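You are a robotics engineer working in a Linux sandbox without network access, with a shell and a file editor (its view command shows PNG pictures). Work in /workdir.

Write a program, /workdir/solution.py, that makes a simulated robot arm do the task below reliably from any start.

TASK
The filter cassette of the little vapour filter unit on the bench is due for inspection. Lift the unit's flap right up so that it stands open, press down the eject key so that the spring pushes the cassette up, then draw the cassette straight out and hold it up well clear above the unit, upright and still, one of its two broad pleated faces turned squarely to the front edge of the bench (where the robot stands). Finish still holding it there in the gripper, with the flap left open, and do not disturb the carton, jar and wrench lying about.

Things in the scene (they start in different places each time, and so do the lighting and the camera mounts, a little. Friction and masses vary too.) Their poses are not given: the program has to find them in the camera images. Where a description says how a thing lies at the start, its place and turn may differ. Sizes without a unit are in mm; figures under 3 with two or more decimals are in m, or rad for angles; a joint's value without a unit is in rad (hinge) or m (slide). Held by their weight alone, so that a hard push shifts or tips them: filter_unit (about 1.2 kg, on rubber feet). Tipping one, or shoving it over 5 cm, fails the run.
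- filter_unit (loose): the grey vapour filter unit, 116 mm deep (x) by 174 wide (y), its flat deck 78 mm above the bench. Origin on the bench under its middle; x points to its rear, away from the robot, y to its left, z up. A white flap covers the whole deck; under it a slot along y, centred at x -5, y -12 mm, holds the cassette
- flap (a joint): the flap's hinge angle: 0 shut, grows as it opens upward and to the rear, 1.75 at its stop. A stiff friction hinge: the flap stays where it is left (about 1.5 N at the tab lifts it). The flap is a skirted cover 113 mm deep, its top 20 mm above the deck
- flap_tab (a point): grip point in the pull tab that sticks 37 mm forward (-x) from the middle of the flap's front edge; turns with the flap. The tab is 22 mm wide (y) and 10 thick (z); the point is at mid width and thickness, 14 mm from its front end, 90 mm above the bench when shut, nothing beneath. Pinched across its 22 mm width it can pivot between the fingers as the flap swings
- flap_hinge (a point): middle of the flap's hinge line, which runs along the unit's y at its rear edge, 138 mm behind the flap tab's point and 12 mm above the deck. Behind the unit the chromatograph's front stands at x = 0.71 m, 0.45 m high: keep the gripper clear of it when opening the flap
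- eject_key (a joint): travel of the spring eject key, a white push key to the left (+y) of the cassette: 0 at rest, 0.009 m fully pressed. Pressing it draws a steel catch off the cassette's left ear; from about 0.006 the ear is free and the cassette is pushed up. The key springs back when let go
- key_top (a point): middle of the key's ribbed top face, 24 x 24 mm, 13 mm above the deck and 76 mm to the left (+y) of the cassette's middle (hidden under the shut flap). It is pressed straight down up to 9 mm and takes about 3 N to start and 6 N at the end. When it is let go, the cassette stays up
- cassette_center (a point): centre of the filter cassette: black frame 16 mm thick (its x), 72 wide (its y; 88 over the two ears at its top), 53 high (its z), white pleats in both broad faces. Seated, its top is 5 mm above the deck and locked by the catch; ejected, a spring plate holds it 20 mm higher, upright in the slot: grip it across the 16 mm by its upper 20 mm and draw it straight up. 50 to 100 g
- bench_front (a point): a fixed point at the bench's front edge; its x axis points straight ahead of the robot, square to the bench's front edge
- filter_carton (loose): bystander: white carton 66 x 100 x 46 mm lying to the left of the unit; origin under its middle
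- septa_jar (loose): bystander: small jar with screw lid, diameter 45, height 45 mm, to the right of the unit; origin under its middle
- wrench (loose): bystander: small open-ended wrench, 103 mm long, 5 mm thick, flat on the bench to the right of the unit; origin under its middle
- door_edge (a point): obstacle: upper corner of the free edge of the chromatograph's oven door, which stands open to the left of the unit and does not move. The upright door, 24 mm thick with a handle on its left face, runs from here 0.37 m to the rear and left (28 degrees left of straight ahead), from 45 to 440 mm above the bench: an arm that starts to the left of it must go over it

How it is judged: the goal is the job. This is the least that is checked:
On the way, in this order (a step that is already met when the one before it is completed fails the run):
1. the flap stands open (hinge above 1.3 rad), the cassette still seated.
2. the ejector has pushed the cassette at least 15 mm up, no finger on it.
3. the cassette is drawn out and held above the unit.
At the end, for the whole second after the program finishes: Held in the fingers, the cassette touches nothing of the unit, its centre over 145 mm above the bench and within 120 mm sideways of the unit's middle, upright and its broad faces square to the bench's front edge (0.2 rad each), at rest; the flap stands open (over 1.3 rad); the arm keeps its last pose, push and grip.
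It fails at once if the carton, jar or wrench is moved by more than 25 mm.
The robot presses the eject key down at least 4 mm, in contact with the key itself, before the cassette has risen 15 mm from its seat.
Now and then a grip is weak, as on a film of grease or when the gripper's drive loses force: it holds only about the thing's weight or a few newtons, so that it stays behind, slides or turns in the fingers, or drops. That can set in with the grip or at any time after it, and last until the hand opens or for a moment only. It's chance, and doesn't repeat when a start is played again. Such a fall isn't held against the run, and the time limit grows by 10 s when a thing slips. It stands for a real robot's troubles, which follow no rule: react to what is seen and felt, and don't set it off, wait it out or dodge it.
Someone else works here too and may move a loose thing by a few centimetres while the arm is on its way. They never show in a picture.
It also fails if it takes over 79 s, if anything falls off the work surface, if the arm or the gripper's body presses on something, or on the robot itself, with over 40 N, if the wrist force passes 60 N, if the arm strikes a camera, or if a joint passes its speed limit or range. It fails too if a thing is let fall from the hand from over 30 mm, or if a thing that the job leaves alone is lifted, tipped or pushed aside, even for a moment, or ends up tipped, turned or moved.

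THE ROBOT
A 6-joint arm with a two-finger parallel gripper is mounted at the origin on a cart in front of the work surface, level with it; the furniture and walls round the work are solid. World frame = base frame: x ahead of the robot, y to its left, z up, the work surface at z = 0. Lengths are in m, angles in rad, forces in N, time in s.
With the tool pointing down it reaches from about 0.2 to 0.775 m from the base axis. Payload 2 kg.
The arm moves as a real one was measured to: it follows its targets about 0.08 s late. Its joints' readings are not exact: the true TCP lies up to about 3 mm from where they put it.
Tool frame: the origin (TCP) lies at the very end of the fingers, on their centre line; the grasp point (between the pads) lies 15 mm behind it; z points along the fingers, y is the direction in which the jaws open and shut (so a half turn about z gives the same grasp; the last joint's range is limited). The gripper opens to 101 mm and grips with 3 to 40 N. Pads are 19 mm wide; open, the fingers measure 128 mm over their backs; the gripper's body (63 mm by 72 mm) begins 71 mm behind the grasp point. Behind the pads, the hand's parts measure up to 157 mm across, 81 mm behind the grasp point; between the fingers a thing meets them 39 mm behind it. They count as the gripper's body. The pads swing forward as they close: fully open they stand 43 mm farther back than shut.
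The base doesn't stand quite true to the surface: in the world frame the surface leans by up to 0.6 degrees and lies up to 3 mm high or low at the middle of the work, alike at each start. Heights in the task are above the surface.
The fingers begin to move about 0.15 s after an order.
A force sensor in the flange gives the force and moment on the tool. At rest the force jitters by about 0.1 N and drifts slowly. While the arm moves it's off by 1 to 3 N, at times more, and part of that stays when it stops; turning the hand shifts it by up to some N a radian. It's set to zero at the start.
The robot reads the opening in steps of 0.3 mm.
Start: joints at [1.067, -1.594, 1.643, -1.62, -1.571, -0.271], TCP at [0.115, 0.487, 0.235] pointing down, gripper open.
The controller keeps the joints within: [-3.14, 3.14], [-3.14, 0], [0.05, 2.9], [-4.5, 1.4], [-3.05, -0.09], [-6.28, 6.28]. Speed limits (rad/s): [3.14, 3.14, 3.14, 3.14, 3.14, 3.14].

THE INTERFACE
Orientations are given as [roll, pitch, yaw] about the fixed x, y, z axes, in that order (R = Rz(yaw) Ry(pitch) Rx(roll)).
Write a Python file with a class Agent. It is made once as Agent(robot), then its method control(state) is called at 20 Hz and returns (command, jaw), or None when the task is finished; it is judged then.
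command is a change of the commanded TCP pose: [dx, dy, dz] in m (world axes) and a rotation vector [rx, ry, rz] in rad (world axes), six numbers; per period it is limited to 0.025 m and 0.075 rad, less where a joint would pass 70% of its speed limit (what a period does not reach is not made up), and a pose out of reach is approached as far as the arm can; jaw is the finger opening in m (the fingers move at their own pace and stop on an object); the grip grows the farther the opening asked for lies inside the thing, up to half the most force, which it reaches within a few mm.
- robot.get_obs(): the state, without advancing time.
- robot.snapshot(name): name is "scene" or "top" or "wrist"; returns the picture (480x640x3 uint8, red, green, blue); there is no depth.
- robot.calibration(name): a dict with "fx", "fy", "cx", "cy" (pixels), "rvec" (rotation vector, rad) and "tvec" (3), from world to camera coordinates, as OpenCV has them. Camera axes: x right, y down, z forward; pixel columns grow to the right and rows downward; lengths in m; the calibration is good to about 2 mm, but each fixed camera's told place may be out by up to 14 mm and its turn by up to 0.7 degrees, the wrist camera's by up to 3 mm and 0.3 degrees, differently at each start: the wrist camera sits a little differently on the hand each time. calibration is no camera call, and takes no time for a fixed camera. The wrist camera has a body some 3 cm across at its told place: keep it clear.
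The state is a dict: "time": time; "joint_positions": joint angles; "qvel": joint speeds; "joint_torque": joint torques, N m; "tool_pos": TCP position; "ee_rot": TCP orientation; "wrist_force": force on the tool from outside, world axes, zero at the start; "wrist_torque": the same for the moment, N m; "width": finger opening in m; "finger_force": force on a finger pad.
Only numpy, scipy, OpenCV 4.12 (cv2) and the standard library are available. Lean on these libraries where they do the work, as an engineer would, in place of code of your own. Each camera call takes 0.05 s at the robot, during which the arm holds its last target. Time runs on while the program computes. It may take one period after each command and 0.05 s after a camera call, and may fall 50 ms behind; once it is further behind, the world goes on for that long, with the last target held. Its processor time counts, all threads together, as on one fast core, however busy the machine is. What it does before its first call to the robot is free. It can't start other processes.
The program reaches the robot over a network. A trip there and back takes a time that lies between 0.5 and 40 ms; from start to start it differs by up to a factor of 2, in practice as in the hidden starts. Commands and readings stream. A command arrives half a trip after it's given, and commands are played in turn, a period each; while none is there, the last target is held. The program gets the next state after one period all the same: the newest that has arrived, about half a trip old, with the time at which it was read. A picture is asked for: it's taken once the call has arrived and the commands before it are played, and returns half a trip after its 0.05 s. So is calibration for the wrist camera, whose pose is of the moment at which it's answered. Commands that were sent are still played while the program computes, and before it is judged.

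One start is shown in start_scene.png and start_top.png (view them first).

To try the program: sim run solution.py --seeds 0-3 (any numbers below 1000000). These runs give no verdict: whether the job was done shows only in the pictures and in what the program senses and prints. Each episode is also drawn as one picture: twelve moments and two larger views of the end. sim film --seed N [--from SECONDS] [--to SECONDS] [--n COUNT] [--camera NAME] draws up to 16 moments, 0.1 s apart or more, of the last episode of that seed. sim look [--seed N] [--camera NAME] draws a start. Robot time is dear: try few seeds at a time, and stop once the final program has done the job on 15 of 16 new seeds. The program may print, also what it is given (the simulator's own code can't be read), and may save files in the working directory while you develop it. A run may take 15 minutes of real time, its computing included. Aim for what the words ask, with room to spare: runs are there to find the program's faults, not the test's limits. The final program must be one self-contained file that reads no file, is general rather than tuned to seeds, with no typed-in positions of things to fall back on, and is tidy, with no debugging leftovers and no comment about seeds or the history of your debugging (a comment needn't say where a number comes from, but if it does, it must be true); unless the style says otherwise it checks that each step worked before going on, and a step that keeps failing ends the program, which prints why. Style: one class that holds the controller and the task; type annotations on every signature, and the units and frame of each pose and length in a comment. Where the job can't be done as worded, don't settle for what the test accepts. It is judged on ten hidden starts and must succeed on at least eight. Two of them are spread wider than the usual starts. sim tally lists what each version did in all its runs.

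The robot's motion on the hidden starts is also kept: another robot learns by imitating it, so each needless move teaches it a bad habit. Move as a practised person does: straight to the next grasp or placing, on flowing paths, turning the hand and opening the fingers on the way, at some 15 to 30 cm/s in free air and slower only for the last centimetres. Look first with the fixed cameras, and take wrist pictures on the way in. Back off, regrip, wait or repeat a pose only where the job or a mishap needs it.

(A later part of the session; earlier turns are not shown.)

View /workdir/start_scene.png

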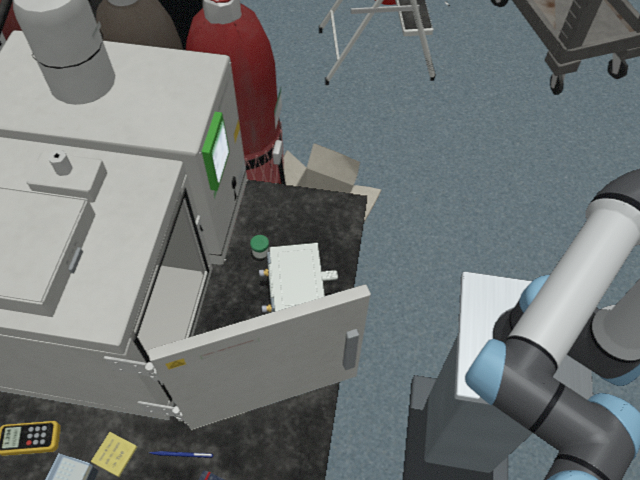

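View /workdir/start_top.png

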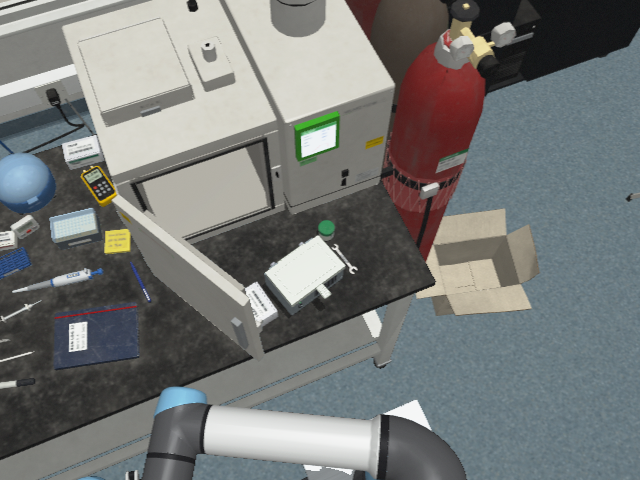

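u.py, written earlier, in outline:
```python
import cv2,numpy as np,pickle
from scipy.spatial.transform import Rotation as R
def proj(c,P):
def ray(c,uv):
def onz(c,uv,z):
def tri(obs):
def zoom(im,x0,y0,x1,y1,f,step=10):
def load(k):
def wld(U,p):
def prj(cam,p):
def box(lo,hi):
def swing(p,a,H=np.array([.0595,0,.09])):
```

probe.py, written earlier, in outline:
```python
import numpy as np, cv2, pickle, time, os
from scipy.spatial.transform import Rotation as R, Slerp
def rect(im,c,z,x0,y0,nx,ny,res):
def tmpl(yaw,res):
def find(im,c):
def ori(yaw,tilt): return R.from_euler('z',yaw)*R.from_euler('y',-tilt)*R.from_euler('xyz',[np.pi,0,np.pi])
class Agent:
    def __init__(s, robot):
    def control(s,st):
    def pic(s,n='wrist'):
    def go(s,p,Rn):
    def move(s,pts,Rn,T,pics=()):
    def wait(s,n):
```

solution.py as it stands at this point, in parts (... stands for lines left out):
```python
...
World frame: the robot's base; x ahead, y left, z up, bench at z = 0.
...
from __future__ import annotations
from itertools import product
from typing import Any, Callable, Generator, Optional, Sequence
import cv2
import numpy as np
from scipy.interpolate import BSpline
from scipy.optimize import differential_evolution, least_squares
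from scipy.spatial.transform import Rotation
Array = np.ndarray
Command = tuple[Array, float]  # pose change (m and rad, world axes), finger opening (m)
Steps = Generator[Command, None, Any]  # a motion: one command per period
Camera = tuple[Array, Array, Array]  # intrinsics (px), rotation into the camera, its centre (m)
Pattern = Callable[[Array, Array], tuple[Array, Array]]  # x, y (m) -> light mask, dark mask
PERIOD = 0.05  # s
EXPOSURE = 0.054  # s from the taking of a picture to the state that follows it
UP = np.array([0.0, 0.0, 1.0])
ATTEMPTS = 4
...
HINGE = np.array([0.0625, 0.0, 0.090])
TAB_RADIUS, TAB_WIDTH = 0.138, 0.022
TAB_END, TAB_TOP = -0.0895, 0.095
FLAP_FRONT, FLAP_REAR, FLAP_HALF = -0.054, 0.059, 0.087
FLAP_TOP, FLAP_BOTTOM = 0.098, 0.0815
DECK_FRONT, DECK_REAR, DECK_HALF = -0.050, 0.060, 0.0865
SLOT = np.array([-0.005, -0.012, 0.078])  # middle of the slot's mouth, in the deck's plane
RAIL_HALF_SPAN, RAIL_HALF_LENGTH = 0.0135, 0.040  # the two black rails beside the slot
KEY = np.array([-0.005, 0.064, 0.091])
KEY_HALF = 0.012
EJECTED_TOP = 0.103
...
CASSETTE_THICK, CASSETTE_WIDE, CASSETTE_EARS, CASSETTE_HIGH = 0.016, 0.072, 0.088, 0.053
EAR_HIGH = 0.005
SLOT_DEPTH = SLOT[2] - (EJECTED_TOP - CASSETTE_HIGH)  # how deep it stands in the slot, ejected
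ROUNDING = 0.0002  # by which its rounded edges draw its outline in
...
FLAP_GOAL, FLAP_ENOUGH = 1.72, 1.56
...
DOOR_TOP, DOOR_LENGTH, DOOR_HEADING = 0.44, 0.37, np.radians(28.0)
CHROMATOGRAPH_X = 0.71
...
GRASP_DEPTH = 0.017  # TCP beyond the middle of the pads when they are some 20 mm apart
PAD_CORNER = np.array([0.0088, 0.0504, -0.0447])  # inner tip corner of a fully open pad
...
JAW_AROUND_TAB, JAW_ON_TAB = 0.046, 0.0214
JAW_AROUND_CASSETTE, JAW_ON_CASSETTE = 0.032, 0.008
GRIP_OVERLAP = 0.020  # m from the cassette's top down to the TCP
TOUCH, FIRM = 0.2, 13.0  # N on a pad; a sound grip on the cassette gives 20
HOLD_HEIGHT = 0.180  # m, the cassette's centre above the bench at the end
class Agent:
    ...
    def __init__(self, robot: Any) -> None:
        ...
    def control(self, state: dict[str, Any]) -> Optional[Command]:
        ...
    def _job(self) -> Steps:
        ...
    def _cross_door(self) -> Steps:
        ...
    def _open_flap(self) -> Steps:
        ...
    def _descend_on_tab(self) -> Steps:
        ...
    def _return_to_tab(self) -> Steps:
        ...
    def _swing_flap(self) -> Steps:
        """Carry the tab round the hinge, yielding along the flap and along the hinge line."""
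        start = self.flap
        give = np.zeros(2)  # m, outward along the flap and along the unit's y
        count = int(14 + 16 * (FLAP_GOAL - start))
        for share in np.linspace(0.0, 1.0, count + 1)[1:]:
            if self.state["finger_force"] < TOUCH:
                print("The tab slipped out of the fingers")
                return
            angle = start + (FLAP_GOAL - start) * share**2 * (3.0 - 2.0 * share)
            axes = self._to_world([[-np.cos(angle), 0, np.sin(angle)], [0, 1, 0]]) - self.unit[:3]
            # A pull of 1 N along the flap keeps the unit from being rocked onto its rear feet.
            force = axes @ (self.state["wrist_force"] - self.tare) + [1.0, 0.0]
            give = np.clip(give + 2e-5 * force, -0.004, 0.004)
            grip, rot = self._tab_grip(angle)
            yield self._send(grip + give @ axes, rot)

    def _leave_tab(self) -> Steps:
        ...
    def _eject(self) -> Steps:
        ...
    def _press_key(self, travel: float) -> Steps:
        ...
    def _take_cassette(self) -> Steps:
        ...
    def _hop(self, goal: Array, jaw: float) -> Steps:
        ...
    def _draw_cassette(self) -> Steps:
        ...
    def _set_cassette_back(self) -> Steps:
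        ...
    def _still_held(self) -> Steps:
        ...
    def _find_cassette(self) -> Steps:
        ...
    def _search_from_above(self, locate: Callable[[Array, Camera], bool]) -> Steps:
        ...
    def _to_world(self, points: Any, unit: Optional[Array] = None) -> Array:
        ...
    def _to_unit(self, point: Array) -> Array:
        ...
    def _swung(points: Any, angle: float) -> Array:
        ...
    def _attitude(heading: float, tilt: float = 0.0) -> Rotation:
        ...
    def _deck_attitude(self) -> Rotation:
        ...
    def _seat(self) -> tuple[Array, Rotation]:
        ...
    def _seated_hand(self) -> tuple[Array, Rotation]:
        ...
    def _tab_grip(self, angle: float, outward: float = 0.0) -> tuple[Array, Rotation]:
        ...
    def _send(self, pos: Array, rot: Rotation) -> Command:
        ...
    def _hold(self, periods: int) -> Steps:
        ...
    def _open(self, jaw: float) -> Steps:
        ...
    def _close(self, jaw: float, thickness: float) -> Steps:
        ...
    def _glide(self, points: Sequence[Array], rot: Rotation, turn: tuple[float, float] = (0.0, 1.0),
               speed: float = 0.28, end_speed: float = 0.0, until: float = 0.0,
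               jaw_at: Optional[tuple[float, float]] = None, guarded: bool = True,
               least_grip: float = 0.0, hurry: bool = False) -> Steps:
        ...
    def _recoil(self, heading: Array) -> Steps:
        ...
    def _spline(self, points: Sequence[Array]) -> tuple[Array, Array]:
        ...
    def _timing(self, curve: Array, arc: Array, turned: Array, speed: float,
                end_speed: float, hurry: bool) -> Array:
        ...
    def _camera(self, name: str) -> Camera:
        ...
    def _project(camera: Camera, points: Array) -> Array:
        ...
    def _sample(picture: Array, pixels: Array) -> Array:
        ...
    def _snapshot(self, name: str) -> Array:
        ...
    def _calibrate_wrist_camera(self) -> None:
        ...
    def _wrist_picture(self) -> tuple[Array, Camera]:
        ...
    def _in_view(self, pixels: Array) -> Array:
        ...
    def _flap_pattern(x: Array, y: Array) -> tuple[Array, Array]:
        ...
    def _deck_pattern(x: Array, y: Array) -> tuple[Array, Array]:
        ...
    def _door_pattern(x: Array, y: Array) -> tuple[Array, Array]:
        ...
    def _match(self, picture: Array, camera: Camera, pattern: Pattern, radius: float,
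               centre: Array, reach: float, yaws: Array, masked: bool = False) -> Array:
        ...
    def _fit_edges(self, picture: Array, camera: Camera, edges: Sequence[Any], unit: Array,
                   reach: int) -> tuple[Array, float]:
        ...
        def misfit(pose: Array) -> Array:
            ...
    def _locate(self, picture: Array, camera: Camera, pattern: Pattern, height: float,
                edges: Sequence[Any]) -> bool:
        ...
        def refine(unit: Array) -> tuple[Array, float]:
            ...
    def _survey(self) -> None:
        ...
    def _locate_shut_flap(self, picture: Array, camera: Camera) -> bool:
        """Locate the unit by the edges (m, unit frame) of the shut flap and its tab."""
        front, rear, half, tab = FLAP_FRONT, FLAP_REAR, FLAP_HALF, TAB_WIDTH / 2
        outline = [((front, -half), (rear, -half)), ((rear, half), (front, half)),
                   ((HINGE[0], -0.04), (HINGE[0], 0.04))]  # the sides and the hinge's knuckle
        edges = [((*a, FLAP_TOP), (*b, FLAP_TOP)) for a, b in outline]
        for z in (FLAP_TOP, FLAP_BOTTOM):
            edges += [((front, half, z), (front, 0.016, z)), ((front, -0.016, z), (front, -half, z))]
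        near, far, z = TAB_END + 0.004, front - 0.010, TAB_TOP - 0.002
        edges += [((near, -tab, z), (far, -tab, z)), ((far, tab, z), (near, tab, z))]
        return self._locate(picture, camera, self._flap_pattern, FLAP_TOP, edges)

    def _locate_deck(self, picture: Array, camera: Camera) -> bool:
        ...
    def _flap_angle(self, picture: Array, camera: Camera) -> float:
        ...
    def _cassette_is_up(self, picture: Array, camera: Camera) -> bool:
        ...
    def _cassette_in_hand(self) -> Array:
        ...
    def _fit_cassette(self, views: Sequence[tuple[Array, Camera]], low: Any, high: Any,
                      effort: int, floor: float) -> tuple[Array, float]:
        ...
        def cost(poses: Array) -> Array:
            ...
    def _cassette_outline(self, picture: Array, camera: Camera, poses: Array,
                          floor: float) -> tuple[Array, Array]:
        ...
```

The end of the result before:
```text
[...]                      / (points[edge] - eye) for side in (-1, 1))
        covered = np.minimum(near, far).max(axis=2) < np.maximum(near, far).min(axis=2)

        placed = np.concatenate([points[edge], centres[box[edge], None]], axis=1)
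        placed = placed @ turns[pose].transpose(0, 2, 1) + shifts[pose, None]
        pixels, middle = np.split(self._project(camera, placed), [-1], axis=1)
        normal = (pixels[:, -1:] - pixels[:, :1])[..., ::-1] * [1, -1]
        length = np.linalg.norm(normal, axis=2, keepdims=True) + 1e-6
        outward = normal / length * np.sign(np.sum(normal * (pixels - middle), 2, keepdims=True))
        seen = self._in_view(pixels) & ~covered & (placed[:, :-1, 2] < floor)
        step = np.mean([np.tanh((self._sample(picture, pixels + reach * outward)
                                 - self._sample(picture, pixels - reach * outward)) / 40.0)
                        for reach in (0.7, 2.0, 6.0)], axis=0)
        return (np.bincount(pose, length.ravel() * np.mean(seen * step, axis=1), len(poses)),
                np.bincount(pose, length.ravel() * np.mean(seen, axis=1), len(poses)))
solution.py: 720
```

```bash
cd /workdir; python3 - <<'E'
import re
s=open('solution.py').read()
def rep(a,b):
    global s
    assert s.count(a)==1,(s.count(a),a);s=s.replace(a,b)
s=re.sub(r'\bUP\b','Z',s)
rep("Z = np.array([0.0, 0.0, 1.0])","Z = np.array([0.0, 0.0, 1.0])  # up in the world and unit frames, along the fingers in the tool's")
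rep("# A pull of 1 N along the flap keeps the unit from being rocked onto its rear feet.","# Aim for a pull of 1 N along the flap: a push would rock the unit backwards.")
rep('''        for z in (FLAP_TOP, FLAP_BOTTOM):
            edges += [((front, half, z), (front, 0.016, z)), ((front, -0.016, z), (front, -half, z))]
''','''        for z, (left, right) in product((FLAP_TOP, FLAP_BOTTOM), ((half, 0.016), (-0.016, -half))):
            edges.append(((front, left, z), (front, right, z)))
''')
open('solution.py','w').write(s)
E
sed -n 288,480p solution.py
cat > t.py <<'E'
from u import *
from probe import find
regs,c=pickle.load(open('d/regs.pkl','rb'));o=np.array([np.r_[i,find(r,c)[1:]] for i,r in enumerate(regs)])
print(o[np.argsort(-o[:,2])[:5]]);print(o[np.argsort(-o[:,1])[:4]])
E
python3 t.py
```

```text
            above = np.r_[seat[:2], seat[2] + 0.9 * (self.pos[2] - seat[2])]
            if (yield from self._glide([above, seat], rot, turn=(0.0, 0.3), speed=0.12,
                                       least_grip=TOUCH)):
                return True
            if self.state["finger_force"] > TOUCH:  # It has met the slot's rim: lift it off.
                yield from self._glide([np.r_[self.pos[:2], seat[2] + SLOT_DEPTH + 0.015]], rot)
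        return False

    def _still_held(self) -> Steps:
        """Whether the cassette is between the pads; if they feel nothing, see if they shut."""
        for _ in range(10):
            if self.state["finger_force"] > TOUCH or self.state["width"] < CASSETTE_THICK - 0.003:
                break
            yield from self._hold(1)
        return self.state["width"] > CASSETTE_THICK - 0.003

    def _find_cassette(self) -> Steps:
        """Rise and see from two sides how the cassette stands. Gives the tool pose (world) that
        grips it, or None if it stands in its slot."""
        pictures = []
        for offset in ([0.0, 0.075, 0.12], [-0.025, 0.01, 0.105]):  # m, unit frame
            view = self._to_world(SLOT + offset)
            yield from self._glide([np.r_[self.pos[:2], view[2]], view], self._deck_attitude(),
                                   turn=(0.3, 1.0), guarded=False)
            pictures.append(self._wrist_picture())
        self._locate_deck(*pictures[-1])
        seat, rot = self._seat()
        # Closing the pictures wipes out the slot's thin black rails.
        views = [(cv2.morphologyEx(picture, cv2.MORPH_CLOSE, np.ones((9, 9))),
                  (intrinsics, rotation @ rot.as_matrix(), rot.inv().apply(centre - seat)))
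                 for picture, (intrinsics, rotation, centre) in pictures]
        deck = EJECTED_TOP - GRIP_OVERLAP - SLOT[2]
        loose = np.array([0.003, 0.002, 0.003, 0.05, 0.05, 0.03])
        _, in_slot = self._fit_cassette(views, -loose, loose, 10, deck)
        pose, elsewhere = self._fit_cassette(views, [-0.02, -0.025, -0.04, -0.5, -0.6, -0.6],
                                             [0.02, 0.025, 0.003, 0.5, 0.6, 0.6], 30, deck)
        if max(in_slot, elsewhere) < 0.55:
            raise RuntimeError("the cassette has fallen over or off the unit")
        if in_slot > elsewhere - 0.05:
            return None
        # The hand follows the cassette's top; a sideways lean is left to the closing fingers.
        turn = Rotation.from_rotvec(pose[3:])
        pads = pose[:3] + turn.apply(-GRIP_OVERLAP / 2 * Z)
        turn = Rotation.from_euler("ZY", turn.as_euler("ZYX")[:2])
        self.jaw = JAW_AROUND_CASSETTE + 0.008
        return seat + rot.apply(pads + turn.apply(GRIP_OVERLAP / 2 * Z)), rot * turn

    def _search_from_above(self, locate: Callable[[Array, Camera], bool]) -> Steps:
        """The unit is not where it was expected: rise for a wider view."""
        for _ in range(2):
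            print("Lost sight of the unit: rising for a wider view")
            height = min(self.pos[2] + 0.08, DOOR_TOP)
            yield from self._glide([np.r_[self.pos[:2], height]], self.rot, guarded=False)
            if locate(*self._wrist_picture()):
                return
        raise RuntimeError("the wrist camera cannot find the unit")

    # ---------------------------------------------------------------- poses

    def _to_world(self, points: Any, unit: Optional[Array] = None) -> Array:
        """Points (m) from the unit frame to the world frame."""
        unit = self.unit if unit is None else unit
        c, s = np.cos(unit[3]), np.sin(unit[3])
        return np.asarray(points) @ np.array([[c, s, 0], [-s, c, 0], [0, 0, 1]]) + unit[:3]

    def _to_unit(self, point: Array) -> Array:
        """A point (m) from the world frame to the unit frame."""
        return Rotation.from_euler("z", -self.unit[3]).apply(point - self.unit[:3])

    @staticmethod
    def _swung(points: Any, angle: float) -> Array:
        """Where points of the shut flap (m, unit frame) are at a hinge angle (rad)."""
        return Rotation.from_euler("y", angle).apply(np.asarray(points) - HINGE) + HINGE

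    @staticmethod
    def _attitude(heading: float, tilt: float = 0.0) -> Rotation:
        """Fingers down and tilted (rad) towards `heading` (rad, world), the camera behind."""
        return Rotation.from_euler("ZY", [heading, np.pi - tilt])

    def _deck_attitude(self) -> Rotation:
        """Jaws across the cassette; the camera on the right, away from the door."""
        return self._attitude(self.unit[3] + np.pi / 2)

    def _seat(self) -> tuple[Array, Rotation]:
        """Tool pose (m, world) that grips the ejected cassette in its slot."""
        grip = self._to_world([SLOT[0], SLOT[1], EJECTED_TOP - GRIP_OVERLAP])
        return grip, self._deck_attitude()

    def _seated_hand(self) -> tuple[Array, Rotation]:
        """Tool pose (m, world) that stands the cassette in its slot, the way it is now held."""
        seat, rot = self._seat()
        rot = rot * Rotation.from_euler("y", -self.in_hand[4])
        return seat - rot.apply([self.in_hand[0], 0.0, max(self.in_hand[2], 0.0)]), rot

    def _tab_grip(self, angle: float, outward: float = 0.0) -> tuple[Array, Rotation]:
        """Tool pose (world) that pinches the tab at a hinge angle, `outward` m further out.

        The hand leans back from the chromatograph, the more the nearer the open flap comes to
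        it. While the flap is low it leans only as far as keeps camera and wrist off the door.
        """
        room = CHROMATOGRAPH_X - self._to_world(HINGE)[0]
        tilt_open = float(np.clip(0.2 + 4.0 * (0.08 - room), 0.2, 0.45))
        shut = HINGE - [TAB_RADIUS, 0.0, 0.0]
        along = np.array([np.cos(DOOR_HEADING), np.sin(DOOR_HEADING)])
        for tilt_shut in np.arange(tilt_open, -0.3, -0.05):
            parts = np.array([self.mount[2], [0.0, 0.0, -0.35]])  # camera, wrist (m, tool)
            lever = self._attitude(0.0, tilt_shut).apply(parts + GRASP_DEPTH * Z)
            offset = self._to_world(shut + lever)[:, :2] - self.door
            nearest = np.outer(np.clip(offset @ along, 0.0, DOOR_LENGTH), along)
            if np.all(np.linalg.norm(offset - nearest, axis=1) > [0.07, 0.10]):
                break
        rot = self._attitude(self.unit[3], np.interp(angle, [0.3, 1.4], [tilt_shut, tilt_open]))
        tab = self._to_world(self._swung(shut - [outward, 0.0, 0.0], angle))
        return tab + rot.apply(GRASP_DEPTH * Z), rot

    # ---------------------------------------------------------------- motion

    def _send(self, pos: Array, rot: Rotation) -> Command:
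        """The command that takes the commanded pose to `pos` (m, world) and `rot`."""
        step, turn = pos - self.pos, (rot * self.rot.inv()).as_rotvec()
        self.pos, self.rot, self.vel = np.array(pos), rot, step / PERIOD
        return np.r_[step, turn], self.jaw

    def _hold(self, periods: int) -> Steps:
        for _ in range(periods):
            yield self._send(self.pos, self.rot)

    def _open(self, jaw: float) -> Steps:
        """Open the fingers towards `jaw` (m) until they are well off what they held."""
        self.jaw = jaw
        for _ in range(12):
            if self.state["width"] > jaw - 0.012:
                return
            yield from self._hold(1)

    def _close(self, jaw: float, thickness: float) -> Steps:
        """Close to `jaw` (m); true if the fingers then press on something that thick (m)."""
        self.jaw = jaw
        yield from self._hold(3)
        self.tare = np.array(self.state["wrist_force"])
        for _ in range(14):
            yield from self._hold(1)
            if self.state["finger_force"] > 1.0 and abs(self.state["width"] - thickness) < 0.002:
                yield from self._hold(1)
                return True
        return jaw + 0.004 < self.state["width"] < thickness + 0.002  # there, but feebly held

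    def _glide(self, points: Sequence[Array], rot: Rotation, turn: tuple[float, float] = (0.0, 1.0),
               speed: float = 0.28, end_speed: float = 0.0, until: float = 0.0,
               jaw_at: Optional[tuple[float, float]] = None, guarded: bool = True,
               least_grip: float = 0.0, hurry: bool = False) -> Steps:
        """Flow along a spline that the `points` (m, world) steer and that ends at the last.

        The hand turns to `rot` between the shares `turn` of the way; from the share `jaw_at[0]`
        the opening is `jaw_at[1]` (m). With `until` (m) it returns that far before the end,
        still moving, and the next glide takes over its velocity. False if it ran into something
        or the force on a pad fell below `least_grip` (N).
        """
        curve, arc = self._spline(points)
        way = arc / arc[-1]
        ramp = np.clip(np.minimum(way - turn[0], turn[1] - way) / (0.15 * np.ptp(turn)), 0.0, 1.0)
        turned = np.cumsum(ramp) / ramp.sum()
        rot0, rotvec = self.rot, (rot * self.rot.inv()).as_rotvec()
        times = self._timing(curve, arc, np.linalg.norm(rotvec) * turned, speed, end_speed, hurry)
        baseline = np.array(self.state["wrist_force"])
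        for time in np.arange(PERIOD, times[-1] + PERIOD, PERIOD):
            *pos, share, done = (np.interp(time, times, row) for row in (*curve.T, turned, arc))
            if jaw_at is not None and done >= jaw_at[0] * arc[-1]:
                self.jaw = jaw_at[1]
            yield self._send(np.array(pos), Rotation.from_rotvec(share * rotvec) * rot0)
            # The sensor's offset wanders as the hand turns; a contact rises much faster.
            force = self.state["wrist_force"] - baseline
            baseline += np.clip(force, -0.4, 0.4)
            heading = self.vel / (np.linalg.norm(self.vel) + 1e-9)
            if guarded and -force @ heading > 9.0:
                print(f"Ran into something at {self.state['time']:.1f} s")
                yield from self._recoil(heading)
                return False
            if self.state["finger_force"] < least_grip:
                return False
            if arc[-1] - done < until:
                return True
        self.vel = self.vel if end_speed else np.zeros(3)
        return True

    def _recoil(self, heading: Array) -> Steps:
        """Take the target back to just short of where the hand stands (`heading`: world)."""
        target = self.state["tool_pos"] - 0.005 * heading
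        while (gap := np.linalg.norm(target - self.pos)) > 1e-6:
            yield self._send(self.pos + (target - self.pos) * min(1.0, 0.024 / gap), self.rot)
        yield from self._hold(3)

    def _spline(self, points: Sequence[Array]) -> tuple[Array, Array]:
[[13.      0.578   0.024  -0.1396]
 [59.      0.605   0.024  -0.0698]
 [49.      0.566   0.021   0.0698]
 [23.      0.569   0.021  -0.2793]
 [ 0.      0.527  -0.003  -0.3491]]
[[36.      0.608  -0.156  -0.0698]
 [59.      0.605   0.024  -0.0698]
 [31.      0.599  -0.123   0.    ]
 [57.      0.599  -0.156  -0.1396]]
```

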